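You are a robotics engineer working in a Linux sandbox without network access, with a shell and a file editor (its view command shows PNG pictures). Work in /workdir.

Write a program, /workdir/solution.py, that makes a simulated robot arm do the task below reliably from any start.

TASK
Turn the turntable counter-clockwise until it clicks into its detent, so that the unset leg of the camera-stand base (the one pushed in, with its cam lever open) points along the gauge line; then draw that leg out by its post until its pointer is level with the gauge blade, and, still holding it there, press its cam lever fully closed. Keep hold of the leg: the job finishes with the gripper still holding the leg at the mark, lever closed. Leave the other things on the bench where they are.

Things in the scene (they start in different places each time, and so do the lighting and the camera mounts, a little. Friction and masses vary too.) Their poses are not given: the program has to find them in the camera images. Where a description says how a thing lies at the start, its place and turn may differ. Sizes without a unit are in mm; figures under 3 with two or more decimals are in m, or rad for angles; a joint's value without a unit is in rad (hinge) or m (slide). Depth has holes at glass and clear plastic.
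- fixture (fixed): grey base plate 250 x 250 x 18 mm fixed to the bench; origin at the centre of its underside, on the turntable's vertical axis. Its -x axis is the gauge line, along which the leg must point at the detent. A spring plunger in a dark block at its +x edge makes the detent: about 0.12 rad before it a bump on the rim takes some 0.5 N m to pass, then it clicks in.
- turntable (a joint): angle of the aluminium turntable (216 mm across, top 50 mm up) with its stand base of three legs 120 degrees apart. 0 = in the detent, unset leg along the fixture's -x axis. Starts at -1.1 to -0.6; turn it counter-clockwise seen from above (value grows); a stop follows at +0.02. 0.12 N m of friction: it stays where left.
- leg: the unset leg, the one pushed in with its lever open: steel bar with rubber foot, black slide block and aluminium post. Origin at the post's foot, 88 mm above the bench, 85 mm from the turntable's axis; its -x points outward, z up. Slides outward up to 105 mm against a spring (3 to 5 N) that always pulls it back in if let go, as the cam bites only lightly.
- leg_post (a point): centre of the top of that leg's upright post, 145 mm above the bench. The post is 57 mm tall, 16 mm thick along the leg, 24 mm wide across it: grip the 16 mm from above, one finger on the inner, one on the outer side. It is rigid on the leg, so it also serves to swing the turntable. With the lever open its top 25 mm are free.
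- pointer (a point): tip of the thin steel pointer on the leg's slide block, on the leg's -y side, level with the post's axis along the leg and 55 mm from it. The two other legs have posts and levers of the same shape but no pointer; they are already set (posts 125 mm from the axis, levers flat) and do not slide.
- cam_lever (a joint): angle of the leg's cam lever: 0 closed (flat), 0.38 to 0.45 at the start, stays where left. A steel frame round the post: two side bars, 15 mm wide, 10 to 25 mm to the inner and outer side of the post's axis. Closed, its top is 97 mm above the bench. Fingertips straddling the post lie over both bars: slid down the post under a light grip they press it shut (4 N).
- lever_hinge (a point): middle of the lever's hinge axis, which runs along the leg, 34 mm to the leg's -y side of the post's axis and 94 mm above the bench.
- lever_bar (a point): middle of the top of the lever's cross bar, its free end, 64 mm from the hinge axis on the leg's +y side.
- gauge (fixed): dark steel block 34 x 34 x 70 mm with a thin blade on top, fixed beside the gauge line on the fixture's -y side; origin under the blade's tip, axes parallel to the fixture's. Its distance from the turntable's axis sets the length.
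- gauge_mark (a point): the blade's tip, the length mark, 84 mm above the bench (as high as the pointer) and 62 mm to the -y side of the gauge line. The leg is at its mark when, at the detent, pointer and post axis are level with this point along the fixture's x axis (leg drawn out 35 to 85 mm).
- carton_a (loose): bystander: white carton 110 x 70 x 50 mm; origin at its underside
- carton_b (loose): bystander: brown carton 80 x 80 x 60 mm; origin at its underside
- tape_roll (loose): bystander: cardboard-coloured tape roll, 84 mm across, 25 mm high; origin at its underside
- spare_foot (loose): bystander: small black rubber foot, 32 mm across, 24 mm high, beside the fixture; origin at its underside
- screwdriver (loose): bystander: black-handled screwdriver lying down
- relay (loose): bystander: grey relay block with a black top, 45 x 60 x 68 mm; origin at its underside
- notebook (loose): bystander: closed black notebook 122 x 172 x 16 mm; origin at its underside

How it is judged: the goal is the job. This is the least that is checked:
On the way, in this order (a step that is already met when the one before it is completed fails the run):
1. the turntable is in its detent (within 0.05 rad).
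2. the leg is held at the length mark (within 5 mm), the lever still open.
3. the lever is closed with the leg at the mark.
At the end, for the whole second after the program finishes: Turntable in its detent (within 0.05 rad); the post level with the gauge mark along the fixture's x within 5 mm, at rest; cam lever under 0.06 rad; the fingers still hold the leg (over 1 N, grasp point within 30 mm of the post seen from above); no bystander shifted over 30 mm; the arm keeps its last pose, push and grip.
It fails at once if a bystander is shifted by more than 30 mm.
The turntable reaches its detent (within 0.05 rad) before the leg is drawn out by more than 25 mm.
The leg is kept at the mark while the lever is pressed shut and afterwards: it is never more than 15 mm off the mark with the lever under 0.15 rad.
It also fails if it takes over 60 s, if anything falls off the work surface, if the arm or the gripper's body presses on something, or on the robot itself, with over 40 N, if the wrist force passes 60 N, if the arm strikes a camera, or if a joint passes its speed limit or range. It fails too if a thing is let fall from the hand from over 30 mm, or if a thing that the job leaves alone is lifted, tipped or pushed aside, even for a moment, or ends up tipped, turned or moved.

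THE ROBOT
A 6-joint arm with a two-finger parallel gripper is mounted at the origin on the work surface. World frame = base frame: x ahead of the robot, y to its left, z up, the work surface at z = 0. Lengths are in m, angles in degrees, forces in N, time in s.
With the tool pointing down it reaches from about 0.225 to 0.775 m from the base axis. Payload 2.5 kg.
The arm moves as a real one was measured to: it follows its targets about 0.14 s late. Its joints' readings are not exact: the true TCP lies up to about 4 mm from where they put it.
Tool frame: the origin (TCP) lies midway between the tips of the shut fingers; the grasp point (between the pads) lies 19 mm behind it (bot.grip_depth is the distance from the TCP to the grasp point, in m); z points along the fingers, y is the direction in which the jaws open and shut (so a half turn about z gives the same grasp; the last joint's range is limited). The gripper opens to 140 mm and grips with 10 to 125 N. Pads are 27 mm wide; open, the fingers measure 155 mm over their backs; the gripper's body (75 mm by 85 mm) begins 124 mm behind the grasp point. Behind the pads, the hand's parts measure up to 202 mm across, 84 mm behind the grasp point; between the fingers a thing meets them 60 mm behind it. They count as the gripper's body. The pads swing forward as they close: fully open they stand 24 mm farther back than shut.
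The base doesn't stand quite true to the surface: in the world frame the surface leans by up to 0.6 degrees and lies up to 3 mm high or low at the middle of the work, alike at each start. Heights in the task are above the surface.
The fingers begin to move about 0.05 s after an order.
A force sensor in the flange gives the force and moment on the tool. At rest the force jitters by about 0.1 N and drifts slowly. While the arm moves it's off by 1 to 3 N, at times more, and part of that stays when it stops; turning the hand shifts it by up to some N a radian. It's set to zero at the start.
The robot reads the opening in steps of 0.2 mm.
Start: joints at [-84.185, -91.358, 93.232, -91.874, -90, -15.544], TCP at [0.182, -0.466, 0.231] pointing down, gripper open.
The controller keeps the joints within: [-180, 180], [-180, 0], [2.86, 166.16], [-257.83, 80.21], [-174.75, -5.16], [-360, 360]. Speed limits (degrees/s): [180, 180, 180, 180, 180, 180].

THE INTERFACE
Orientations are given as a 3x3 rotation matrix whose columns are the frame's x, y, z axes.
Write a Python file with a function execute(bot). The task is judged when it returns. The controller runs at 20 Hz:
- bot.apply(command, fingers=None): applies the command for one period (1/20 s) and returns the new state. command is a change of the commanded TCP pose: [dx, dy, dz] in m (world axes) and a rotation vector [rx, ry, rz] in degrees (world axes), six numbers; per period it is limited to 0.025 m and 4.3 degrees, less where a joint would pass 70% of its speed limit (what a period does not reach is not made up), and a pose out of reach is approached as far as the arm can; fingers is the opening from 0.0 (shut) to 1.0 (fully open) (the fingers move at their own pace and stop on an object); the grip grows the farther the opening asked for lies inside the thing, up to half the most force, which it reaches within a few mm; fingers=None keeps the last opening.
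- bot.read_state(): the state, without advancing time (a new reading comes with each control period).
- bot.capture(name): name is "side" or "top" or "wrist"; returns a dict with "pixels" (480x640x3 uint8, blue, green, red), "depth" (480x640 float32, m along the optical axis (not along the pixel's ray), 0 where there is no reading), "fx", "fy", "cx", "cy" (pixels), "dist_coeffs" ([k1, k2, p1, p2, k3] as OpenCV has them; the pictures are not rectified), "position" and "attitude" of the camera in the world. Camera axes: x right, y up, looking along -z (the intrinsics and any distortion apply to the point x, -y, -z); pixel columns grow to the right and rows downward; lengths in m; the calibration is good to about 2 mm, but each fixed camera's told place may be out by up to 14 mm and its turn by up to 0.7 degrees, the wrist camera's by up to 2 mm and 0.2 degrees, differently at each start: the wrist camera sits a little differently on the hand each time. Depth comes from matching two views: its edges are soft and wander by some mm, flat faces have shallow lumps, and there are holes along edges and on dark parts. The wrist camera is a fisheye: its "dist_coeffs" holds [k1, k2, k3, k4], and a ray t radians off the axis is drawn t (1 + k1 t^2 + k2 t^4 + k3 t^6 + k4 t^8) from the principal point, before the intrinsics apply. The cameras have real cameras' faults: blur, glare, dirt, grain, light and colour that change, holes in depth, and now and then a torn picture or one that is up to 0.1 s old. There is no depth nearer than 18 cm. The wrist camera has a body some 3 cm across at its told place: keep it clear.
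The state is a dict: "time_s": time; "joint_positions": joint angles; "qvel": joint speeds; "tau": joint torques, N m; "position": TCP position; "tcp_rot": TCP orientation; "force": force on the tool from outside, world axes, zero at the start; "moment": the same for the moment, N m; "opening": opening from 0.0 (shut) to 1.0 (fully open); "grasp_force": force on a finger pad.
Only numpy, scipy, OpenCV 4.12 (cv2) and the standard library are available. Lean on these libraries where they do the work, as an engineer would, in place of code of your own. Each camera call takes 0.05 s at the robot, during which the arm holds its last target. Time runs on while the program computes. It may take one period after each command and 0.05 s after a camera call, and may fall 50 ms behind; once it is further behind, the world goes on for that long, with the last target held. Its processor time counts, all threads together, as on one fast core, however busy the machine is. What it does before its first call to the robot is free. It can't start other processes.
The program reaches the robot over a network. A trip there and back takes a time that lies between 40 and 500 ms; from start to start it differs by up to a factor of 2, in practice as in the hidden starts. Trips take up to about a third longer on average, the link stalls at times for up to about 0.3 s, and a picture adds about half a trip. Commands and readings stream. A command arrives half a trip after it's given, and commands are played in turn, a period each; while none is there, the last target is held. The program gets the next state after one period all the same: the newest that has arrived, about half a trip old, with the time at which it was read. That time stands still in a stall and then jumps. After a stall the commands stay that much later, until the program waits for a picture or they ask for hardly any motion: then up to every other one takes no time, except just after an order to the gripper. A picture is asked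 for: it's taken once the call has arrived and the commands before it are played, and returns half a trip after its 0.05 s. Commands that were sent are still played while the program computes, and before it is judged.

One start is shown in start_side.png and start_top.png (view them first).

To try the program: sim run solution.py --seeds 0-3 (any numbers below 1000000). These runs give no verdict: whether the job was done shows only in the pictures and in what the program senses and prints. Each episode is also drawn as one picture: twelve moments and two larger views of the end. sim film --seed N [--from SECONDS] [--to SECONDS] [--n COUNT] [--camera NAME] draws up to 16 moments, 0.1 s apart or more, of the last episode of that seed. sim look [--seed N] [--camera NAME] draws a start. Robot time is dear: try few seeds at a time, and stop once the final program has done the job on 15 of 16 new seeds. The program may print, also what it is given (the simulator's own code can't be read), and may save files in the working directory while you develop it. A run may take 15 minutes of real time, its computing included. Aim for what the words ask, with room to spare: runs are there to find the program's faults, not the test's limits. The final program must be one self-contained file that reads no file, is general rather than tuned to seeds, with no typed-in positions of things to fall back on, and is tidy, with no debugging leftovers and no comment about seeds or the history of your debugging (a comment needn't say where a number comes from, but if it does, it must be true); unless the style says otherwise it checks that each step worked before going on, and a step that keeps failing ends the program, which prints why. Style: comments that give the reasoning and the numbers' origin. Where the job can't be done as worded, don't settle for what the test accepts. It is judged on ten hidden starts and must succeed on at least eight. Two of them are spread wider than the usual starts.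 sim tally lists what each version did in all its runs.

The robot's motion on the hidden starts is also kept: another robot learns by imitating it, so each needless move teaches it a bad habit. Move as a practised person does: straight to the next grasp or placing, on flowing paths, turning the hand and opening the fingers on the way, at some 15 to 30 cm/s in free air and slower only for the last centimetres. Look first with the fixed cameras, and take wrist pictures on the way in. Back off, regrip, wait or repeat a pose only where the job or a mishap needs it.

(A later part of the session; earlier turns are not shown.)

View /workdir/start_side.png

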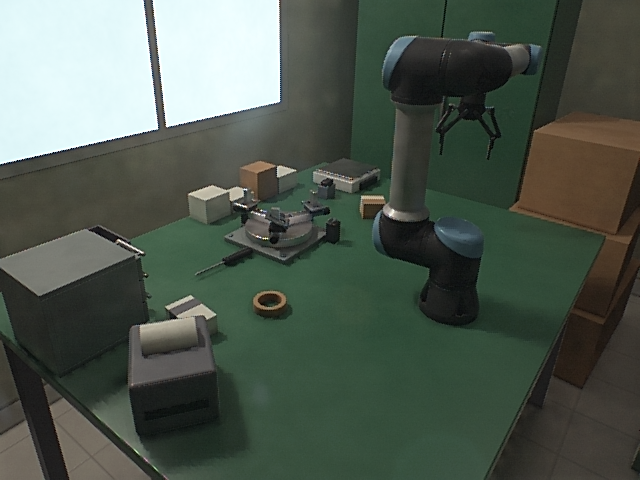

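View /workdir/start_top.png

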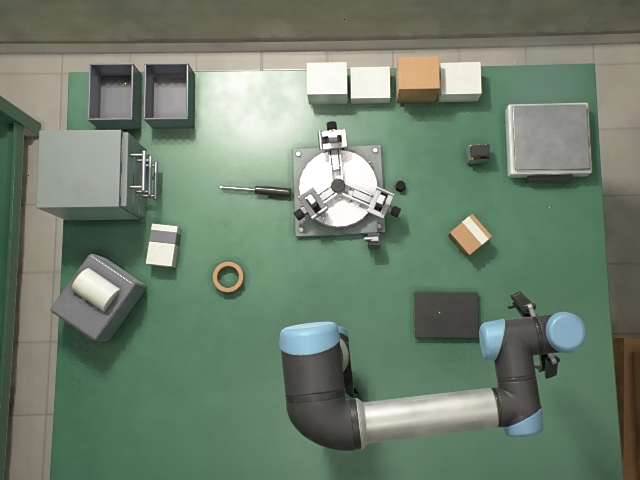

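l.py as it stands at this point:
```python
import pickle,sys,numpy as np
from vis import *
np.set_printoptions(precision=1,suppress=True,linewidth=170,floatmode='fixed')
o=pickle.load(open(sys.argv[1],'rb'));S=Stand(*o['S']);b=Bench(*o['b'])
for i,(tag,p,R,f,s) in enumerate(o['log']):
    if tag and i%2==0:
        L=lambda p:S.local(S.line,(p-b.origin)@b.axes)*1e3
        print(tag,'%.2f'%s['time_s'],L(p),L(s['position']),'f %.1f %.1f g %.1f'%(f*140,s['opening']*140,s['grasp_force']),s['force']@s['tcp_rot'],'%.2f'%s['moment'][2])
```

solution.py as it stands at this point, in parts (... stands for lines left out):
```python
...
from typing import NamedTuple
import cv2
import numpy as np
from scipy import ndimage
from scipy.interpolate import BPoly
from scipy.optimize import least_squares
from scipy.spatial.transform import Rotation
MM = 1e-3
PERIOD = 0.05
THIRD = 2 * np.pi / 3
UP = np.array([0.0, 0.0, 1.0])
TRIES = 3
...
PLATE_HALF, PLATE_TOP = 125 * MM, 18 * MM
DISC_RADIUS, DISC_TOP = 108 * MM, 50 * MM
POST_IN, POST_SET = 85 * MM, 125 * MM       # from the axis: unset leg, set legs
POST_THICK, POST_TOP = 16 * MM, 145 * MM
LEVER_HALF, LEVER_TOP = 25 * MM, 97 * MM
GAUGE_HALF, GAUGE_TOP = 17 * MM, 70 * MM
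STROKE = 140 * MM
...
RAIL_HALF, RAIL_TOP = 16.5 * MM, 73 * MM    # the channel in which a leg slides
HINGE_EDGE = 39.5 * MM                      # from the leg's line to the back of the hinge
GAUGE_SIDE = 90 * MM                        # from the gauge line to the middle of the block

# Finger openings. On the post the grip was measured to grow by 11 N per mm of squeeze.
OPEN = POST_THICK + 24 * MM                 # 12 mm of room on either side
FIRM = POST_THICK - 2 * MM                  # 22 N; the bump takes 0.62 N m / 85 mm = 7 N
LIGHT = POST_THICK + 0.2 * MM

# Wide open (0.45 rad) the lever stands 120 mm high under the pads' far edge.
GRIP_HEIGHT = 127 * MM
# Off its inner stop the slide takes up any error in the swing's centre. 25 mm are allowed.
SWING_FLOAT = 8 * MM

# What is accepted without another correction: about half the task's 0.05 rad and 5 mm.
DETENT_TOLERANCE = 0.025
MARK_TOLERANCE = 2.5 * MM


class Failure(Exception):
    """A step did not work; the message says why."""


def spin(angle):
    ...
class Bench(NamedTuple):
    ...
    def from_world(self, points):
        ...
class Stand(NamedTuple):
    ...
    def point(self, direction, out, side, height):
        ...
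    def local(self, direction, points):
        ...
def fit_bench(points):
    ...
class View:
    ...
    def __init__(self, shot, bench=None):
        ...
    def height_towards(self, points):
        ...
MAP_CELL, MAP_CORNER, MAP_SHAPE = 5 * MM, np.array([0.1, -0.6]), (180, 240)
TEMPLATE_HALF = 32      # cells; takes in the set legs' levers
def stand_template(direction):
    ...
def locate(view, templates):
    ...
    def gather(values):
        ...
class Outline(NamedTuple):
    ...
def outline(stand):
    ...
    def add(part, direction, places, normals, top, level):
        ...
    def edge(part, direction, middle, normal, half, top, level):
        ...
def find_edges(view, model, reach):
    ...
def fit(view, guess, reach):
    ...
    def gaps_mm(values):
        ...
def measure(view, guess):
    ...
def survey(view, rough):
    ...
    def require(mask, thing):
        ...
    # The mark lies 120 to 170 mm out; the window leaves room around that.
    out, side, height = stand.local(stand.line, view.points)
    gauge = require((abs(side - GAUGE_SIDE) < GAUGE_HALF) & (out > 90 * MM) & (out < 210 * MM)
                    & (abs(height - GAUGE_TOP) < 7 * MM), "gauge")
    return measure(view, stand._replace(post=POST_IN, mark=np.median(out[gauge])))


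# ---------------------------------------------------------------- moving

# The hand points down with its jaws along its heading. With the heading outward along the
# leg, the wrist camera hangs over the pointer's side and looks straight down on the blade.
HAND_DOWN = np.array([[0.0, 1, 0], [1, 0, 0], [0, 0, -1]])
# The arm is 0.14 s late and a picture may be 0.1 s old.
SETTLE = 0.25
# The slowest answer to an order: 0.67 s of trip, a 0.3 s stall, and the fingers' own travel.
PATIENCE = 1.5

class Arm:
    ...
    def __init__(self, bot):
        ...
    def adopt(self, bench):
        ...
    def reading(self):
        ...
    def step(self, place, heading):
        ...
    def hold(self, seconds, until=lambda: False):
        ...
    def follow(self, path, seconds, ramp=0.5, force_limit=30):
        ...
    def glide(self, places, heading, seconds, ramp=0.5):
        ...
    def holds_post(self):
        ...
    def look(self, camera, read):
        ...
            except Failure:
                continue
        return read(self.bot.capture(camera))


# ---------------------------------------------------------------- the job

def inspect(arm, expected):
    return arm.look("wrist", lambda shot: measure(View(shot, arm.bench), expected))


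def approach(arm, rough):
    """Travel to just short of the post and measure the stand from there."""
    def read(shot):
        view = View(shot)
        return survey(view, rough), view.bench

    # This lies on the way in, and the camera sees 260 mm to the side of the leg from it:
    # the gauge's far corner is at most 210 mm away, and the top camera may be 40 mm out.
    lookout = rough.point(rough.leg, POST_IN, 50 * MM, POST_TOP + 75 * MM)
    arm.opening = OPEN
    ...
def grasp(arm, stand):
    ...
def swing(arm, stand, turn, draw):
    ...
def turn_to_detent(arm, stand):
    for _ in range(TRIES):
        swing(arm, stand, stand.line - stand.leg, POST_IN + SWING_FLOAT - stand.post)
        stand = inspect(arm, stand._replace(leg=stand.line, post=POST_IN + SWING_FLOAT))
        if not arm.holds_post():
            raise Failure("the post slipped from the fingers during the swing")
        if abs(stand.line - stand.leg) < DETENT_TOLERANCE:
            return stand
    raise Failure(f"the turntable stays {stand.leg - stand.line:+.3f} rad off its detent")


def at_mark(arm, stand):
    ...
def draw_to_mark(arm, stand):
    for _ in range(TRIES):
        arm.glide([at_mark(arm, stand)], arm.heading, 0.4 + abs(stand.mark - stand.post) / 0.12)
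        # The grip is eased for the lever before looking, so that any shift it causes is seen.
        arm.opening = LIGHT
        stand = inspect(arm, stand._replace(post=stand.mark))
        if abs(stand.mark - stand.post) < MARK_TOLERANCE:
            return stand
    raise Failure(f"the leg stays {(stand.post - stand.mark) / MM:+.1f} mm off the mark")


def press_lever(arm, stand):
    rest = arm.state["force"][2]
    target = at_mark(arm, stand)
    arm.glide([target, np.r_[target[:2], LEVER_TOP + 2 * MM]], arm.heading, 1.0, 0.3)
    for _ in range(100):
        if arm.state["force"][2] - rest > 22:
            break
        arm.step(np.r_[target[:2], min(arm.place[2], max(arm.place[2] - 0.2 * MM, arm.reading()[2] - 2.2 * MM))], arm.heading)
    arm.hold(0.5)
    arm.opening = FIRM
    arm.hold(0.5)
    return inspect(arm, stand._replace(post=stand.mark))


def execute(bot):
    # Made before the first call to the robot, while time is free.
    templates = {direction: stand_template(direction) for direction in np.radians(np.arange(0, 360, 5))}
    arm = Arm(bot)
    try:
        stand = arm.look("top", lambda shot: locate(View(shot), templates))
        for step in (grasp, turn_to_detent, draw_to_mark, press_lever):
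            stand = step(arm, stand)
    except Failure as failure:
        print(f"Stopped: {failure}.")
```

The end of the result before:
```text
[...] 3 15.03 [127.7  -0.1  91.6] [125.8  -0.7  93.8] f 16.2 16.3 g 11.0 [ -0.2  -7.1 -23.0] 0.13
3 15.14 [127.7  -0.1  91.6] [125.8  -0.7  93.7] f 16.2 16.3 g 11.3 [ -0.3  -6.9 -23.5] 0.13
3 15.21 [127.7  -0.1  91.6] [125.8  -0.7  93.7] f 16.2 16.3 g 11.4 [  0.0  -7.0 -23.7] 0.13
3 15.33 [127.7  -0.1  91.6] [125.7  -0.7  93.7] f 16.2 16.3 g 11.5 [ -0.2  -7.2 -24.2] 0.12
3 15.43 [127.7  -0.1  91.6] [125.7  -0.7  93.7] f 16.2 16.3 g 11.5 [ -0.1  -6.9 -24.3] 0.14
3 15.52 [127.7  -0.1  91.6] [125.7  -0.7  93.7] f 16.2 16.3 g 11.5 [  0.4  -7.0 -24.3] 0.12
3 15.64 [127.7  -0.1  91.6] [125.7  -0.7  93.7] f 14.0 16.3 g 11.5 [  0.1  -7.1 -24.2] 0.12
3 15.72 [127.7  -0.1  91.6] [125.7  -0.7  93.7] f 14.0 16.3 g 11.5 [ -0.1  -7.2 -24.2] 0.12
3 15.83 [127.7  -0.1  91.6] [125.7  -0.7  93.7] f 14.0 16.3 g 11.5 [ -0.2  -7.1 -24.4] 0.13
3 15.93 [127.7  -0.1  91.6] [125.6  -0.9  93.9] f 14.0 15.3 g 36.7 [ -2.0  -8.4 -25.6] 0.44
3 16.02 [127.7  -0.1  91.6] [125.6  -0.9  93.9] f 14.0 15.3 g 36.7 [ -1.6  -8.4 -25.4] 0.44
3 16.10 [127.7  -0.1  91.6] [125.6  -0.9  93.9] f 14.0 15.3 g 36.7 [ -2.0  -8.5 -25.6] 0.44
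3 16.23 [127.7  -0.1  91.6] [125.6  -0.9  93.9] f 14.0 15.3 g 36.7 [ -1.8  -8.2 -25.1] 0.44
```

```bash
cd /workdir; cat > chk.py <<'E'
# colour pictures rectified to the pointer's height: 8 px per mm, ticks every 5 mm
import sys,pickle
from solution import *
def ortho(o,w,S,us,vs,z,height=False):
    v=View(w,Bench(*o['b']));U,V=np.meshgrid(us,vs)
    P=np.stack([U,V,np.full_like(U,z)],-1)@spin(S.line).T+[S.x,S.y,0]
    if height: return v.height_towards(P)
    px=v.lens.projectPoints((P.reshape(-1,1,3)-v.eye)@v.attitude,np.zeros(3),np.zeros(3),*v.intrinsics)[0].reshape(*U.shape,2).astype(np.float32)
    return ((cv2.remap(w['pixels'],px,None,cv2.INTER_CUBIC)/255)**.65*255).astype(np.uint8)
def tile(o,i,lab):
    S=Stand(*o['fits'][i]);im=ortho(o,o['w'][i],S,S.mark+np.arange(-100,100)/8e3,np.arange(80*8,32*8,-1)/8e3,.085)
    for d in(-5,0,5):cv2.line(im,(100+8*d,168),(100+8*d,176),(0,0,255),1)
    for y in(62,55):cv2.line(im,(0,(80-y)*8),(50,(80-y)*8),(0,255,255),1)
    cv2.putText(im,'%s %+.1f %+.3f'%(lab,(S.post-S.mark)*1e3,S.leg-S.line),(2,14),0,.45,(0,255,255),1);return im
if __name__=='__main__':
    rows=[]
    for f in sys.argv[1:]:
        o=pickle.load(open(f,'rb'));r=[tile(o,i,f[4:10]) for i in(-2,-1)]
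        for i in(-2,-1):
            S=Stand(*o['fits'][i]);a=(o,o['w'][i],S,S.post+np.arange(-170,170)/4e3,np.arange(192,-192,-1)/4e3,.097)
            h=ortho(*a,True);c=cv2.applyColorMap(np.clip((np.nan_to_num(h)-.085)/.035*255,0,255).astype(np.uint8),cv2.COLORMAP_TURBO);c[np.isnan(h)]=0
            r+=[ortho(*a),c]
            u=np.arange(-170,170)/4;k=(abs(u)>19)&(abs(u)<22.5)
            print([(y,round(float(np.nanmedian(h[192-4*y-8:192-4*y+8][:,k]))*1e3,1)) for y in range(35,-16,-5)])
        rows.append(np.hstack(r))
    cv2.imwrite('a.png',np.vstack(rows))
E
python3 chk.py d/s_* 2>/dev/null
```

View /workdir/a.png

```text
[(35, 100.1), (30, 99.7), (25, 101.2), (20, 103.0), (15, 104.9), (10, 106.7), (5, 108.9), (0, 111.5), (-5, 130.2), (-10, 144.1), (-15, 154.9)]
[(35, 99.8), (30, 97.5), (25, 97.2), (20, 97.1), (15, 97.1), (10, 97.1), (5, 97.6), (0, 98.3), (-5, 128.5), (-10, 146.0), (-15, nan)]
[(35, 99.1), (30, 98.9), (25, 100.4), (20, 102.8), (15, 104.8), (10, 106.9), (5, 109.0), (0, 112.3), (-5, 127.8), (-10, 161.0), (-15, 159.3)]
[(35, 99.0), (30, 96.7), (25, 96.3), (20, 95.9), (15, 96.0), (10, 96.0), (5, 96.0), (0, 96.5), (-5, 107.2), (-10, 139.8), (-15, 145.6)]
```

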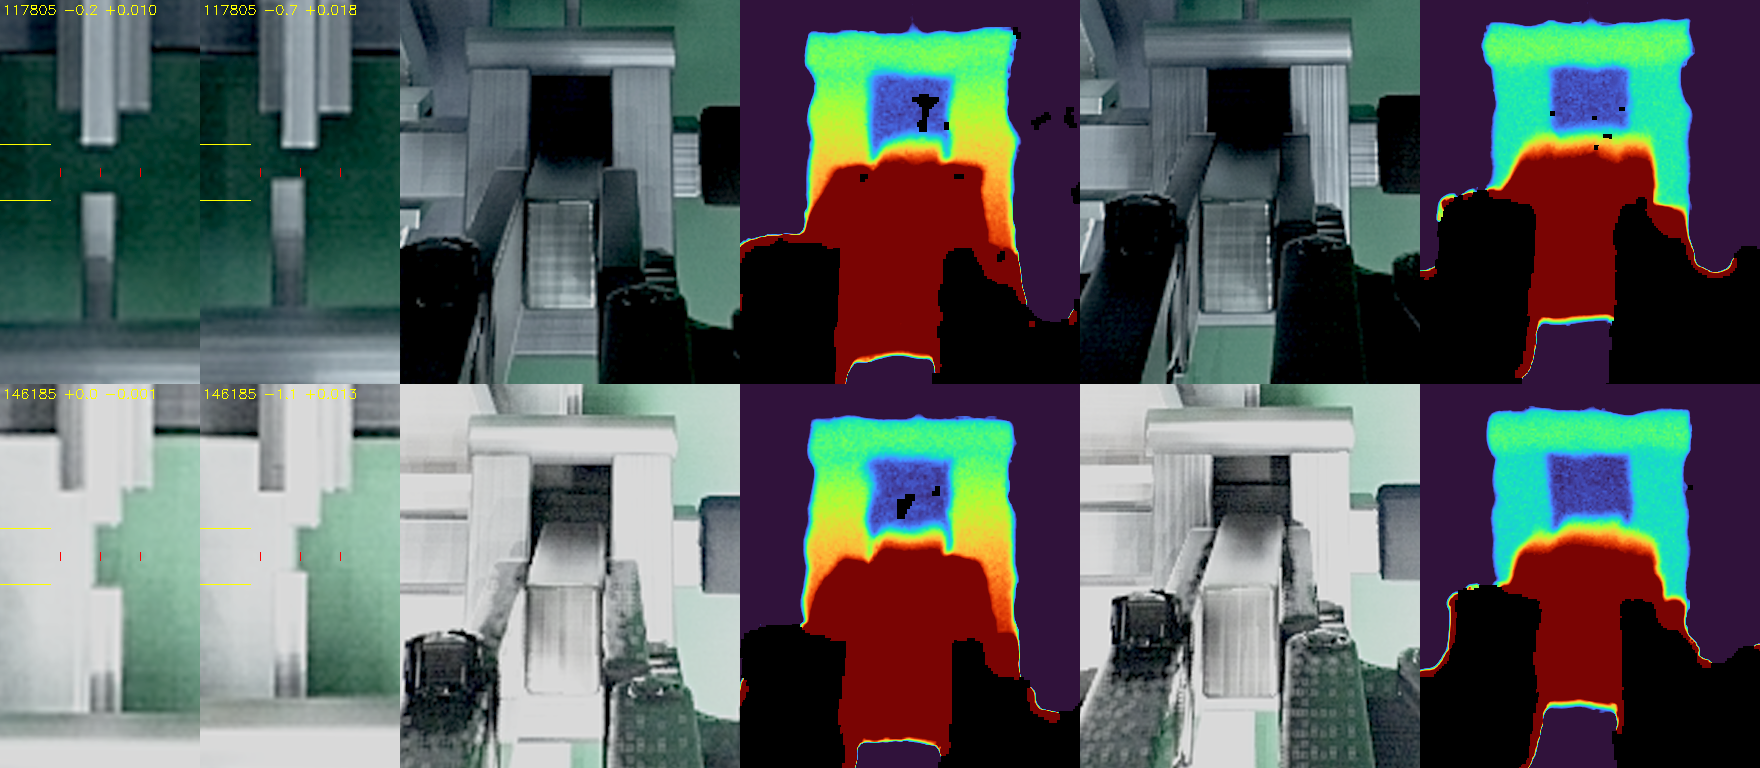

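```bash
cd /workdir; cat > ed.py <<'E'
s=open('solution.py').read()
def rep(a,b):
    global s
    assert s.count(a)==1,a
    s=s.replace(a,b)
rep('''LIGHT = POST_THICK + 0.2 * MM
''','''LIGHT = POST_THICK - 0.25 * MM              # about 5 N: both pads touch, yet they slide
# With the whole post between the pads the same opening was measured to grip about 9 N harder.
DEEP_RELIEF = 0.8 * MM
''')
rep('''

# ---------------------------------------------------------------- moving
''','''

def lever_angle(view, stand):
    """The slope of the lever's side bars, on the strips of them that show beside the fingers."""
    def spot(side):
        across = np.r_[-22:-18, 19:23] * MM
        aims = np.array([stand.point(stand.leg, stand.post + out, side + along, LEVER_TOP)
                         for out in across for along in np.arange(-2, 3) * MM])
        heights = view.height_towards(aims)
        on_bar = abs(heights - LEVER_TOP) < 20 * MM
        if on_bar.sum() < 10:
            raise Failure("the wrist camera cannot make out the lever's bars")
        # A raised bar meets the line of sight nearer to the camera than the aim.
        ray = aims.mean(axis=0) - view.eye
        return view.eye + ray * (np.median(heights[on_bar]) - view.eye[2]) / ray[2]

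    # From just clear of the hinge's barrel to just clear of the fingers' knuckles.
    bar = spot(7 * MM) - spot(24 * MM)
    return np.arcsin(bar[2] / np.linalg.norm(bar))


# ---------------------------------------------------------------- moving
''')
rep('''        # The grip is eased for the lever before looking, so that any shift it causes is seen.
        arm.opening = LIGHT
        stand = inspect(arm, stand._replace(post=stand.mark))
''','''        stand, _ = inspect(arm, stand._replace(post=stand.mark))
''')
rep('''def inspect(arm, expected):
    return arm.look("wrist", lambda shot: measure(View(shot, arm.bench), expected))
''','''def inspect(arm, expected):
    """With the post in hand, measure the stand and the lever's angle."""
    def read(shot):
        view = View(shot, arm.bench)
        stand = measure(view, expected)
        return stand, lever_angle(view, stand)

    seen = arm.look("wrist", read)
    if not arm.hold(PATIENCE, arm.holds_post):
        raise Failure("the post has slipped from the fingers")
    return seen
''')
rep('''        stand = inspect(arm, stand._replace(leg=stand.line, post=POST_IN + SWING_FLOAT))
        if not arm.holds_post():
            raise Failure("the post slipped from the fingers during the swing")
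''','''        stand, _ = inspect(arm, stand._replace(leg=stand.line, post=POST_IN + SWING_FLOAT))
''')
# the lever is only read where it matters
rep('''def inspect(arm, expected):
    """With the post in hand, measure the stand and the lever's angle."""
    def read(shot):
        view = View(shot, arm.bench)
        stand = measure(view, expected)
        return stand, lever_angle(view, stand)

    seen = arm.look("wrist", read)
''','''def inspect(arm, expected, read=measure):
    """Read a wrist view of the stand, and make sure that the post is still in hand."""
    seen = arm.look("wrist", lambda shot: read(View(shot, arm.bench), expected))
''')
s=s.replace('stand, _ = inspect(','stand = inspect(')
a=s.index('def press_lever');b=s.index('def execute')
s=s[:a]+'''def slide_down(arm, stand):
    """Slide the fingertips down to the closed lever's height, taking out the last error in length."""
    start, heading = arm.place, arm.heading
    end = np.r_[at_mark(arm, stand)[:2], LEVER_TOP]

    def path(s):
        arm.opening = LIGHT + s * DEEP_RELIEF
        return start + s * (end - start), heading

    arm.follow(path, 0.9, force_limit=40)       # 10 N more than usual, for the drag and the lever


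def seat_lever(arm, unloaded, push):
    """Creep on until the lever's stop answers with `push` N more than `unloaded`, then ease off.

    The stop has to be felt for: the camera's mount leaves its height some 2 mm uncertain. The
    arm was measured to yield 1 mm per 12 to 18 N, so a target never set more than 2.4 mm under
    the last reading bounds the force however late that reading is.
    """
    for waited in np.arange(0, 4, PERIOD):
        if arm.state["force"][2] - unloaded > push:
            arm.step(np.r_[arm.place[:2], arm.reading()[2] - 1.4 * MM], arm.heading)
            return
        lead = (2.4 + 0.4 * max(0, waited - 2)) * MM    # more only if the arm proves softer
        sink = np.clip(arm.place[2] - (arm.reading()[2] - lead), 0, 0.4 * MM)
        arm.step(arm.place - sink * UP, arm.heading)
        if arm.reading()[2] < LEVER_TOP - 8 * MM:
            break
    raise Failure("the fingertips do not find the lever's stop")


def press_lever(arm, stand):
    def read(view, expected):
        seen = measure(view, expected)
        return seen, lever_angle(view, seen)

    unloaded = arm.state["force"][2]
    slide_down(arm, stand)
    for attempt in range(TRIES):
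        # The pads' drag and the lever's 4 N come to about 10 N; well over that is the stop.
        arm.opening = LIGHT + DEEP_RELIEF
        seat_lever(arm, unloaded, push=18 + 4 * attempt)
        arm.opening = FIRM + DEEP_RELIEF
        stand, lever = inspect(arm, stand._replace(post=stand.mark), read)
        if abs(stand.mark - stand.post) > MARK_TOLERANCE:
            arm.glide([at_mark(arm, stand)], arm.heading, 0.4)      # the cam bites only lightly
        elif lever < LEVER_TOLERANCE:
            break
    else:
        raise Failure(f"after pressing, the lever is at {lever:.2f} rad "
                      f"and the leg {(stand.post - stand.mark) / MM:+.1f} mm off the mark")
    if stand.line - stand.leg > DETENT_TOLERANCE:       # the other way its stop holds it
        raise Failure("the turntable has left its detent")
    return stand, lever


'''+s[b:]
rep('''        for step in (grasp, turn_to_detent, draw_to_mark, press_lever):
            stand = step(arm, stand)
    except Failure as failure:
        print(f"Stopped: {failure}.")
''','''        stand = grasp(arm, stand)
        stand = turn_to_detent(arm, stand)
        stand = draw_to_mark(arm, stand)
        stand, lever = press_lever(arm, stand)
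    except Failure as failure:
        print(f"Stopped: {failure}.")
    else:
        print(f"Done: turntable at {stand.leg - stand.line:+.3f} rad, leg {(stand.post - stand.mark) / MM:+.1f} mm "
              f"from the mark, lever at {lever:+.2f} rad, grip {arm.state['grasp_force']:.0f} N.")
''')
rep('''# What is accepted without another correction: about half the task's 0.05 rad and 5 mm.
DETENT_TOLERANCE = 0.025
MARK_TOLERANCE = 2.5 * MM
''','''# What is accepted without another correction: half the task's 0.05 rad and 5 mm.
DETENT_TOLERANCE = 0.025
MARK_TOLERANCE = 2.5 * MM
# The lever is pressed on to its stop; the picture only confirms that, to the task's own limit.
LEVER_TOLERANCE = 0.06
''')
open('solution.py','w').write(s)
E
python3 ed.py; rm d/s_*; cat solution.py wrap.py > dev.py; sim run dev.py --seeds 2-5; for f in $(ls d/s_*|head -2); do python3 l.py $f | grep -E '^[1-9]'; echo; done
```

```text
seed 2: ran (13.84 s, 0.23 s of it while the program computed)
  peaks (forces smoothed over 0.04 s; joint_speed as a share of its limit): {'wrist_N': 25.81, 'joint_speed': 0.46}
  printed:
    fit c 0.6375 0.0257 line 2.829 ang -0.9568 post 85.0 mark 139.6 err -54.6
    fit c 0.6351 0.0266 line 2.832 ang 0.0196 post 139.1 mark 139.9 err -0.8
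    Done: turntable at +0.020 rad, leg -0.8 mm from the mark, lever at -0.01 rad, grip 25 N.
    d/s_135991.pkl
seed 3: ran (12.86 s, 0.35 s of it while the program computed)
  peaks (forces smoothed over 0.04 s; joint_speed as a share of its limit): {'wrist_N': 31.05, 'joint_speed': 0.4}
  printed:
    fit c 0.5819 0.0098 line 3.220 ang -0.7341 post 81.6 mark 164.7 err -83.1
    fit c 0.5814 0.0109 line 3.225 ang 0.0206 post 165.1 mark 165.6 err -0.4
    Done: turntable at +0.021 rad, leg -0.4 mm from the mark, lever at +0.00 rad, grip 29 N.
    d/s_149159.pkl
seed 4: ran (13.02 s, 0.25 s of it while the program computed)
  peaks (forces smoothed over 0.04 s; joint_speed as a share of its limit): {'wrist_N': 24.88, 'joint_speed': 0.42}
  printed:
    fit c 0.6679 0.0034 line 2.817 ang -0.6555 post 85.7 mark 138.2 err -52.5
    fit c 0.6672 0.0042 line 2.826 ang 0.0171 post 138.1 mark 138.9 err -0.8
    Done: turntable at +0.017 rad, leg -0.8 mm from the mark, lever at -0.00 rad, grip 26 N.
    d/s_122008.pkl
seed 5: ran (14.83 s, 0.24 s of it while the program computed)
  peaks (forces smoothed over 0.04 s; joint_speed as a share of its limit): {'wrist_N': 29.68, 'joint_speed': 0.48}
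  printed:
    fit c 0.5921 -0.0534 line 2.984 ang -1.0724 post 82.6 mark 166.5 err -84.0
    fit c 0.5916 -0.0546 line 2.989 ang 0.0184 post 166.3 mark 167.2 err -0.9
    Done: turntable at +0.018 rad, leg -0.9 mm from the mark, lever at -0.00 rad, grip 23 N.
    d/s_133796.pkl
seed 2 drawn, picture: /workdir/pics/film_15_2.png
seed 3 drawn, picture: /workdir/pics/film_15_3.png
seed 4 drawn, picture: /workdir/pics/film_15_4.png
seed 5 drawn, picture: /workdir/pics/film_15_5.png
4 run
1 3.88 [ 92.3 -26.2 219.1] [ 92.6 -25.8 219.6] f 40.0 40.0 g 0.0 [-2.4  2.7  0.1] 0.01
1 3.97 [ 90.3 -28.4 215.5] [ 92.6 -25.8 219.6] f 40.0 40.0 g 0.0 [-2.8  2.5 -0.0] 0.01
1 3.97 [ 85.8 -33.3 206.8] [ 92.6 -25.8 219.6] f 40.0 40.0 g 0.0 [-2.8  2.5 -0.0] 0.01
1 4.21 [ 79.7 -40.0 192.8] [ 92.4 -26.1 219.3] f 40.0 40.0 g 0.0 [-2.3  2.4 -0.0] 0.00
1 4.31 [ 73.9 -46.3 175.2] [ 92.4 -26.2 219.1] f 40.0 40.0 g 0.0 [-1.8  2.3 -0.4] 0.01
1 4.42 [ 70.0 -50.5 156.9] [ 91.3 -27.2 217.7] f 40.0 40.0 g 0.0 [-2.2  2.6 -1.0] 0.02
1 4.53 [ 68.2 -52.5 141.6] [ 88.3 -30.3 212.3] f 40.0 40.0 g 0.0 [-2.3  2.9 -0.9] 0.01
1 4.62 [ 67.7 -53.0 131.8] [ 83.4 -35.6 202.1] f 40.0 40.0 g 0.0 [-2.2  2.6 -0.4] 0.01
1 4.72 [ 67.6 -53.1 127.6] [ 77.7 -41.8 187.2] f 40.0 40.0 g 0.0 [-2.8  2.2 -0.8] 0.02
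1 4.82 [ 67.6 -53.1 127.0] [ 73.1 -46.8 171.2] f 40.0 40.0 g 0.0 [-3.1  2.2 -1.3] 0.01
1 4.92 [ 67.6 -53.1 127.0] [ 69.8 -50.7 152.8] f 14.0 40.0 g 0.0 [-2.9  3.0 -0.4] 0.01
1 5.03 [ 67.6 -53.1 127.0] [ 68.4 -52.3 139.6] f 14.0 40.0 g 0.0 [-3.0  3.2  0.6] 0.01
1 5.12 [ 67.6 -53.1 127.0] [ 68.0 -52.8 131.5] f 14.0 40.0 g 0.0 [-2.7  3.0  0.9] 0.01
1 5.22 [ 67.6 -53.1 127.0] [ 67.8 -53.0 128.3] f 14.0 40.0 g 0.0 [-2.9  2.2  0.3] -0.00
1 5.33 [ 67.6 -53.1 127.0] [ 67.4 -52.8 127.4] f 14.0 16.1 g 1.5 [-1.6 -1.1 -2.5] -0.04
1 5.42 [ 67.7 -53.0 127.0] [ 67.2 -52.7 127.5] f 14.0 14.8 g 22.8 [-1.1  0.3 -4.9] -0.17
1 5.53 [ 68.5 -52.3 127.0] [ 67.2 -52.7 127.5] f 14.0 14.8 g 22.9 [-0.7  0.1 -5.0] -0.17
1 5.62 [ 71.0 -49.5 127.0] [ 67.2 -52.7 127.5] f 14.0 14.8 g 22.9 [-0.7  0.3 -5.0] -0.16
1 5.68 [ 75.4 -44.3 127.0] [ 67.2 -52.7 127.5] f 14.0 14.8 g 22.9 [-0.7  0.4 -5.0] -0.16
1 5.79 [ 80.3 -37.2 127.0] [ 67.2 -52.6 127.5] f 14.0 14.8 g 22.8 [-1.1  0.1 -4.7] -0.20
1 5.92 [ 84.7 -29.4 127.0] [ 67.8 -51.8 127.5] f 14.0 14.8 g 22.9 [-1.6 -1.1 -4.1] -0.27
1 6.03 [ 88.4 -21.0 127.0] [ 70.2 -49.2 127.5] f 14.0 14.8 g 22.9 [-2.5 -1.4 -3.5] -0.31
1 6.12 [ 91.1 -12.5 127.0] [ 73.7 -45.1 127.5] f 14.0 14.8 g 22.9 [-2.2 -1.3 -2.9] -0.33
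1 6.22 [ 92.7  -5.5 127.0] [ 78.2 -38.7 127.5] f 14.0 14.8 g 22.9 [-3.1 -1.9 -3.7] -0.32
1 6.33 [ 93.3  -1.5 127.0] [ 83.0 -30.6 127.5] f 14.0 14.8 g 22.9 [-1.7 -1.9 -2.7] -0.34
1 6.42 [ 93.5  -0.3 127.0] [ 86.4 -23.1 127.6] f 14.0 14.8 g 22.9 [-2.0 -3.0 -3.1] -0.34
1 6.52 [ 93.5  -0.3 127.0] [ 89.3 -14.8 127.6] f 14.0 14.8 g 22.9 [-1.9 -2.4 -3.5] -0.33
1 6.61 [ 93.5  -0.3 127.0] [ 91.1  -8.7 127.6] f 14.0 14.8 g 24.0 [-5.7 -2.9 -2.3] -0.51
1 6.68 [ 93.5  -0.3 127.0] [ 92.0  -4.5 127.6] f 14.0 14.8 g 23.3 [-1.2 -2.7 -3.3] -0.40
2 7.13 [ 93.5  -0.3 127.0] [ 92.6   0.1 127.6] f 14.0 14.8 g 23.0 [ 0.8 -3.5 -4.7] -0.33
2 7.25 [ 95.3  -0.3 127.0] [ 92.6   0.1 127.7] f 14.0 14.8 g 23.0 [ 0.5 -3.5 -4.7] -0.33
2 7.34 [101.0  -0.2 127.0] [ 92.6   0.1 127.7] f 14.0 14.8 g 23.0 [ 0.3 -3.4 -5.0] -0.33
2 7.43 [110.6  -0.2 127.0] [ 92.8   0.1 127.6] f 14.0 14.8 g 23.0 [ 0.3 -3.7 -4.7] -0.33
2 7.53 [121.8  -0.2 127.0] [ 93.9   0.1 127.7] f 14.0 14.8 g 23.0 [ 0.2 -4.2 -5.0] -0.30
2 7.65 [131.4  -0.1 127.0] [ 99.7   0.1 127.6] f 14.0 14.8 g 22.9 [-0.8 -4.4 -4.5] -0.24
2 7.74 [137.1  -0.1 127.0] [107.4   0.0 127.6] f 14.0 14.8 g 22.9 [-0.9 -5.1 -4.2] -0.20
2 7.84 [138.9  -0.1 127.0] [117.6  -0.1 127.7] f 14.0 14.8 g 22.8 [-1.9 -4.1 -3.7] -0.15
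2 7.94 [138.9  -0.1 127.0] [126.4  -0.1 127.7] f 14.0 14.8 g 22.8 [-2.8 -4.0 -3.9] -0.10
2 8.02 [138.9  -0.1 127.0] [131.7  -0.2 127.7] f 14.0 14.8 g 22.8 [-2.3 -3.8 -4.4] -0.06
2 8.13 [138.9  -0.1 127.0] [136.3  -0.2 127.8] f 14.0 14.8 g 22.8 [-2.6 -4.3 -3.9] -0.03
3 8.57 [138.9  -0.1 127.0] [137.9  -0.2 127.8] f 15.8 14.8 g 23.0 [-3.3 -4.6 -5.6] -0.02
3 8.68 [138.9  -0.1 126.2] [137.9  -0.2 127.8] f 15.8 14.8 g 23.0 [-3.0 -4.1 -5.9] -0.03
3 8.77 [138.9  -0.1 123.4] [137.9  -0.2 127.8] f 15.8 15.5 g 10.6 [-3.4 -4.0 -3.5] -0.02
3 8.88 [139.0  -0.1 118.4] [138.0  -0.2 127.7] f 16.0 15.7 g 5.0 [-3.1 -3.8 -6.4] -0.01
3 8.97 [139.0  -0.1 112.0] [137.8  -0.2 127.5] f 16.1 15.9 g 4.8 [ -2.4  -3.8 -10.2] -0.03
3 9.07 [139.1  -0.1 105.6] [137.8  -0.2 125.7] f 16.3 15.9 g 3.4 [-2.0 -4.0 -7.5] -0.03
3 9.13 [139.1  -0.1 100.6] [137.8  -0.1 123.2] f 16.5 16.1 g 2.5 [-2.1 -4.4 -6.2] -0.02
3 9.28 [139.2  -0.1  97.8] [138.0  -0.2 115.6] f 16.5 16.3 g 3.3 [-2.4 -3.2 -8.0] -0.00
3 9.37 [139.2  -0.1  97.0] [138.0  -0.3 110.0] f 16.5 16.5 g 3.7 [-3.1 -3.3 -8.6] 0.02
3 9.47 [139.2  -0.1  97.0] [138.0  -0.3 104.2] f 16.5 16.5 g 4.4 [ -3.2  -4.4 -10.0] 0.04
3 9.56 [139.2  -0.1  97.0] [137.9  -0.3 101.1] f 16.5 16.6 g 4.6 [-2.9 -4.3 -9.8] 0.07
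3 9.68 [139.2  -0.1  97.0] [138.0  -0.3  98.8] f 16.5 16.6 g 4.6 [-3.4 -4.7 -9.7] 0.07
3 9.78 [139.2  -0.1  96.2] [137.9  -0.3  98.3] f 16.5 16.6 g 4.5 [-3.0 -4.4 -9.4] 0.07
3 9.87 [139.2  -0.1  95.8] [137.9  -0.3  98.1] f 16.5 16.6 g 4.5 [-3.0 -4.7 -9.7] 0.07
3 9.97 [139.2  -0.1  95.7] [137.9  -0.4  98.1] f 16.5 16.6 g 4.5 [-2.9 -4.7 -9.6] 0.07
3 10.07 [139.2  -0.1  95.5] [137.9  -0.4  97.6] f 16.5 16.6 g 4.6 [-3.3 -4.0 -9.5] 0.08
3 10.18 [139.2  -0.1  94.9] [137.9  -0.3  97.1] f 16.5 16.6 g 4.8 [ -2.9  -4.1 -10.2] 0.06
3 10.28 [139.2  -0.1  94.6] [137.9  -0.3  96.9] f 16.5 16.6 g 5.4 [ -2.9  -3.4 -11.4] 0.05
3 10.37 [139.2  -0.1  94.5] [137.9  -0.3  96.9] f 16.5 16.6 g 6.5 [ -2.9  -2.8 -13.6] 0.04
3 10.48 [139.2  -0.1  94.4] [137.6  -0.3  96.7] f 16.5 16.6 g 9.0 [ -2.4  -2.9 -18.8] 0.05
3 10.57 [139.2  -0.1  94.3] [137.4  -0.3  96.6] f 16.5 16.6 g 10.2 [ -2.6  -2.7 -21.4] 0.06
3 10.66 [139.2  -0.1  94.2] [137.3  -0.3  96.6] f 16.5 16.6 g 10.7 [ -2.4  -2.9 -22.2] 0.06
3 10.75 [139.2  -0.1  94.2] [137.2  -0.3  96.6] f 16.5 16.6 g 11.0 [ -2.5  -2.6 -22.8] 0.06
3 10.86 [139.2  -0.1  95.2] [137.1  -0.4  96.6] f 16.5 16.6 g 11.5 [ -2.3  -2.9 -24.4] 0.07
3 10.96 [139.2  -0.1  95.2] [137.1  -0.3  96.5] f 14.8 16.6 g 11.8 [ -2.3  -2.6 -25.1] 0.06
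3 11.07 [139.2  -0.1  95.2] [137.1  -0.3  96.6] f 14.8 16.6 g 11.2 [ -2.5  -4.1 -22.3] 0.07
4 11.56 [139.2  -0.1  95.2] [137.6  -0.4  96.8] f 14.8 15.7 g 25.8 [ -3.5  -3.6 -16.9] 0.33

1 3.68 [ 77.7 -44.8 218.4] [ 77.8 -44.7 218.5] f 40.0 40.0 g 0.0 [-1.7 -2.9  0.4] -0.01
1 3.83 [ 76.3 -46.1 216.8] [ 77.8 -44.7 218.5] f 40.0 40.0 g 0.0 [-1.7 -2.8  0.5] -0.01
1 3.95 [ 71.4 -50.4 210.9] [ 77.8 -44.7 218.5] f 40.0 40.0 g 0.0 [-1.6 -2.9  0.5] -0.01
1 4.06 [ 63.3 -57.7 199.8] [ 77.6 -44.8 218.3] f 40.0 40.0 g 0.0 [-1.7 -2.9 -0.4] -0.00
1 4.15 [ 54.1 -65.9 183.9] [ 76.4 -45.9 217.1] f 40.0 40.0 g 0.0 [-1.1 -3.2 -0.2] -0.00
1 4.25 [ 46.8 -72.5 165.7] [ 72.5 -49.2 212.6] f 40.0 40.0 g 0.0 [-1.7 -2.2 -1.3] 0.00
1 4.34 [ 42.7 -76.2 148.7] [ 66.3 -54.7 204.4] f 40.0 40.0 g 0.0 [-2.3 -2.6 -2.4] 0.01
1 4.41 [ 41.2 -77.6 135.9] [ 60.7 -59.6 195.8] f 40.0 40.0 g 0.0 [-2.9 -2.3 -1.4] 0.02
1 4.55 [ 40.9 -77.8 129.1] [ 50.0 -69.4 173.4] f 40.0 40.0 g 0.0 [-1.7 -2.9 -0.6] 0.00
1 4.62 [ 40.9 -77.8 127.1] [ 46.0 -73.1 160.8] f 40.0 40.0 g 0.0 [-4.0 -2.0  0.6] 0.02
1 4.74 [ 40.9 -77.8 127.0] [ 42.6 -76.3 144.9] f 40.0 40.0 g 0.0 [-3.1 -1.8 -0.4] 0.02
1 4.83 [ 40.9 -77.8 127.0] [ 41.5 -77.3 135.4] f 14.0 40.0 g 0.0 [-2.2 -2.3  0.7] 0.01
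1 4.95 [ 40.9 -77.8 127.0] [ 41.1 -77.7 129.1] f 14.0 40.0 g 0.0 [-2.1 -1.8 -0.0] 0.02
1 5.04 [ 40.9 -77.8 127.0] [ 41.0 -77.8 127.5] f 14.0 39.1 g 0.0 [-3.0 -1.9 -0.1] 0.03
1 5.16 [ 40.9 -77.8 127.0] [ 40.7 -77.4 127.3] f 14.0 15.0 g 17.8 [-0.3 -6.4 -6.7] -0.07
1 5.23 [ 41.1 -77.7 127.0] [ 40.6 -77.4 127.4] f 14.0 14.8 g 22.4 [-0.7 -5.0 -4.6] -0.07
1 5.34 [ 42.5 -77.1 127.0] [ 40.6 -77.4 127.4] f 14.0 14.8 g 22.4 [-0.4 -4.9 -4.7] -0.07
1 5.45 [ 46.1 -75.5 127.0] [ 40.6 -77.4 127.4] f 14.0 14.8 g 22.4 [-0.7 -5.0 -4.9] -0.06
1 5.53 [ 51.9 -72.5 127.0] [ 40.6 -77.3 127.4] f 14.0 14.8 g 22.3 [-1.6 -5.3 -4.2] -0.12
1 5.65 [ 59.5 -67.5 127.0] [ 41.4 -76.9 127.4] f 14.0 14.8 g 22.3 [-1.7 -6.2 -2.9] -0.20
1 5.75 [ 67.7 -60.9 127.0] [ 43.8 -75.8 127.3] f 14.0 14.8 g 22.3 [-2.9 -5.9 -2.9] -0.25
1 5.86 [ 75.3 -53.0 127.0] [ 48.7 -73.4 127.4] f 14.0 14.8 g 22.4 [-2.3 -6.3 -3.8] -0.27
1 5.95 [ 81.9 -44.2 127.0] [ 54.6 -69.8 127.4] f 14.0 14.8 g 22.4 [-1.6 -6.1 -3.1] -0.31
1 6.05 [ 87.5 -34.5 127.0] [ 62.2 -64.2 127.4] f 14.0 14.8 g 22.5 [-1.8 -7.3 -2.1] -0.37
1 6.15 [ 91.9 -24.3 127.0] [ 69.9 -57.2 127.4] f 14.0 14.8 g 22.6 [-0.7 -5.8 -2.3] -0.42
1 6.25 [ 94.8 -15.0 127.0] [ 77.0 -49.0 127.4] f 14.0 14.8 g 22.8 [ 0.2 -5.7 -1.8] -0.45
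1 6.36 [ 96.3  -7.9 127.0] [ 83.7 -39.1 127.5] f 14.0 14.8 g 23.2 [ 0.5 -6.2 -2.2] -0.50
1 6.45 [ 96.9  -3.7 127.0] [ 88.3 -30.0 127.5] f 14.0 14.8 g 23.4 [ 1.8 -6.0 -1.7] -0.53
1 6.54 [ 97.1  -1.9 127.0] [ 91.8 -21.1 127.5] f 14.0 14.8 g 23.6 [ 2.6 -6.0 -1.6] -0.56
1 6.66 [ 97.1  -1.7 127.0] [ 94.5 -11.5 127.5] f 14.0 14.8 g 23.8 [ 3.2 -6.8 -3.2] -0.59
1 6.72 [ 97.1  -1.7 127.0] [ 95.2  -8.4 127.5] f 14.0 14.8 g 25.6 [-0.0 -5.0 -3.9] -0.68
1 6.85 [ 97.1  -1.7 127.0] [ 96.1  -2.9 127.5] f 14.0 14.8 g 24.3 [ 3.1 -5.6 -2.1] -0.59
2 7.38 [ 97.1  -1.7 127.0] [ 96.4  -0.9 127.6] f 14.0 14.8 g 24.2 [ 4.4 -5.1 -3.0] -0.60
2 7.47 [ 96.8  -1.5 127.0] [ 96.4  -0.9 127.5] f 14.0 14.8 g 24.2 [ 4.5 -4.9 -2.5] -0.59
2 7.58 [ 95.6  -0.7 127.0] [ 96.4  -0.9 127.5] f 14.0 14.8 g 24.2 [ 4.0 -5.1 -2.3] -0.60
2 7.67 [ 94.3   0.3 127.0] [ 96.4  -0.9 127.6] f 14.0 14.8 g 24.2 [ 4.1 -4.5 -2.6] -0.59
2 7.76 [ 93.5   0.8 127.0] [ 96.2  -0.7 127.5] f 14.0 14.8 g 24.2 [ 4.3 -3.7 -3.4] -0.61
2 7.87 [ 93.4   0.8 127.0] [ 95.3  -0.0 127.5] f 14.0 14.8 g 24.2 [ 4.9 -3.6 -3.2] -0.60
2 7.97 [ 93.4   0.8 127.0] [ 94.1   0.7 127.5] f 14.0 14.8 g 24.4 [ 3.8 -4.0 -3.6] -0.60
2 8.07 [ 93.4   0.8 127.0] [ 93.2   1.3 127.5] f 14.0 14.8 g 24.4 [ 4.5 -3.9 -4.0] -0.60
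3 8.59 [ 93.5   0.8 127.0] [ 92.8   1.6 127.5] f 14.0 14.8 g 24.4 [ 4.4 -3.1 -4.2] -0.60
3 8.72 [ 94.7   0.8 127.0] [ 92.8   1.6 127.5] f 14.0 14.8 g 24.4 [ 4.4 -3.5 -4.1] -0.60
3 8.82 [ 99.2   0.8 127.0] [ 92.8   1.6 127.5] f 14.0 14.8 g 24.4 [ 4.4 -3.4 -4.1] -0.60
3 8.92 [107.7   0.8 127.0] [ 92.9   1.6 127.5] f 14.0 14.8 g 24.3 [ 4.4 -4.9 -2.9] -0.60
3 9.03 [119.6   0.9 127.0] [ 93.8   1.6 127.5] f 14.0 14.8 g 24.4 [ 4.3 -5.1 -3.3] -0.60
3 9.08 [133.4   0.9 127.0] [ 95.3   1.6 127.5] f 14.0 14.8 g 24.3 [ 4.3 -5.7 -3.4] -0.60
3 9.22 [146.5   1.0 127.0] [102.9   1.6 127.5] f 14.0 14.8 g 24.1 [ 4.2 -6.4 -2.2] -0.60
3 9.28 [156.9   1.0 127.0] [109.2   1.6 127.5] f 14.0 14.8 g 24.0 [ 4.1 -6.4 -2.3] -0.60
3 9.28 [163.3   1.0 127.0] [109.2   1.6 127.5] f 14.0 14.8 g 24.0 [ 4.1 -6.4 -2.3] -0.60
3 9.52 [166.0   1.0 127.0] [138.0   1.5 127.6] f 14.0 14.8 g 23.7 [ 3.4 -5.2 -1.7] -0.59
3 9.62 [166.4   1.0 127.0] [145.4   1.5 127.6] f 14.0 14.8 g 23.6 [ 2.4 -7.9 -2.3] -0.55
3 9.72 [166.4   1.0 127.0] [152.6   1.5 127.6] f 14.0 14.8 g 23.6 [ 2.1 -7.5 -2.9] -0.55
3 9.79 [166.4   1.0 127.0] [158.1   1.5 127.7] f 14.0 14.8 g 23.6 [ 2.5 -7.3 -3.1] -0.54
4 10.25 [166.4   1.0 127.0] [165.4   1.5 127.7] f 14.0 14.8 g 23.7 [ 2.4 -7.3 -4.8] -0.55
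4 10.38 [166.4   1.0 126.8] [165.4   1.5 127.7] f 15.8 14.8 g 23.7 [ 2.6 -7.3 -4.7] -0.56
4 10.47 [166.4   1.0 125.1] [165.4   1.5 127.7] f 15.8 14.8 g 23.7 [ 2.3 -7.2 -4.9] -0.55
4 10.55 [166.5   1.0 121.2] [165.4   1.5 127.7] f 15.9 15.7 g 9.0 [ 2.6 -7.4 -3.4] -0.35
4 10.68 [166.6   1.0 115.3] [165.3   1.5 127.5] f 16.1 15.9 g 7.9 [  2.3  -6.0 -10.1] -0.28
4 10.78 [166.8   1.0 108.7] [164.9   1.5 126.5] f 16.2 15.9 g 7.4 [  1.4  -5.8 -14.8] -0.19
4 10.88 [166.9   1.0 102.8] [165.0   1.4 123.2] f 16.4 16.1 g 6.1 [  0.7  -6.7 -12.1] -0.17
4 10.97 [167.0   1.0  98.9] [165.2   1.3 118.2] f 16.5 16.1 g 4.2 [-0.2 -6.8 -8.6] -0.11
4 11.07 [167.0   1.0  97.2] [165.4   1.2 113.0] f 16.5 16.3 g 4.1 [-0.8 -7.1 -9.0] -0.10
4 11.16 [167.1   1.0  97.0] [165.6   1.1 107.5] f 16.5 16.5 g 4.0 [-2.0 -7.3 -8.3] -0.08
4 11.27 [167.1   1.0  97.0] [165.8   0.9 102.2] f 16.5 16.5 g 4.0 [-2.5 -6.5 -8.0] -0.08
4 11.38 [167.1   1.0  97.0] [165.9   0.9  99.2] f 16.5 16.6 g 4.0 [-2.8 -6.7 -7.3] -0.07
4 11.47 [167.1   1.0  96.4] [165.9   0.9  98.2] f 16.5 16.6 g 3.9 [-3.0 -6.6 -8.2] -0.07
4 11.58 [167.1   1.0  95.6] [165.9   0.9  97.9] f 16.5 16.6 g 3.9 [-2.7 -6.8 -7.7] -0.08
4 11.66 [167.1   1.0  95.5] [165.9   0.9  97.8] f 16.5 16.6 g 3.9 [-2.5 -6.4 -8.0] -0.06
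4 11.77 [167.1   1.0  95.3] [165.9   0.9  97.5] f 16.5 16.6 g 3.9 [-2.9 -5.9 -7.9] -0.07
4 11.86 [167.1   1.0  94.9] [165.9   0.9  96.9] f 16.5 16.6 g 4.0 [-2.3 -5.9 -7.8] -0.07
4 11.97 [167.1   1.0  94.2] [165.9   0.9  96.4] f 16.5 16.6 g 4.0 [-2.9 -6.6 -8.2] -0.08
4 12.07 [167.1   1.0  93.9] [165.9   0.9  96.2] f 16.5 16.6 g 4.0 [-3.0 -6.4 -7.8] -0.09
4 12.13 [167.1   1.0  93.7] [165.9   0.8  96.0] f 16.5 16.6 g 4.0 [-2.6 -6.7 -7.9] -0.09
4 12.27 [167.1   1.0  93.5] [165.9   0.8  95.5] f 16.5 16.6 g 6.9 [ -3.7  -5.6 -14.1] -0.11
4 12.38 [167.1   1.0  93.0] [165.5   0.9  95.4] f 16.5 16.6 g 9.1 [ -3.9  -5.2 -17.9] -0.12
4 12.47 [167.1   1.0  93.0] [165.3   0.9  95.3] f 16.5 16.6 g 10.5 [ -4.3  -5.4 -20.7] -0.12
4 12.58 [167.1   1.0  92.9] [165.2   0.9  95.2] f 16.5 16.6 g 12.2 [ -4.5  -5.3 -23.8] -0.12
4 12.66 [167.1   1.0  93.8] [165.0   0.9  95.2] f 14.8 16.6 g 13.7 [ -4.7  -5.4 -27.4] -0.14
4 12.78 [167.1   1.0  93.8] [164.8   0.9  95.1] f 14.8 16.6 g 14.5 [ -4.9  -5.5 -29.3] -0.14
4 12.88 [167.1   1.0  93.8] [164.8   0.9  95.2] f 14.8 16.6 g 13.7 [ -4.7  -6.4 -25.4] -0.14
```

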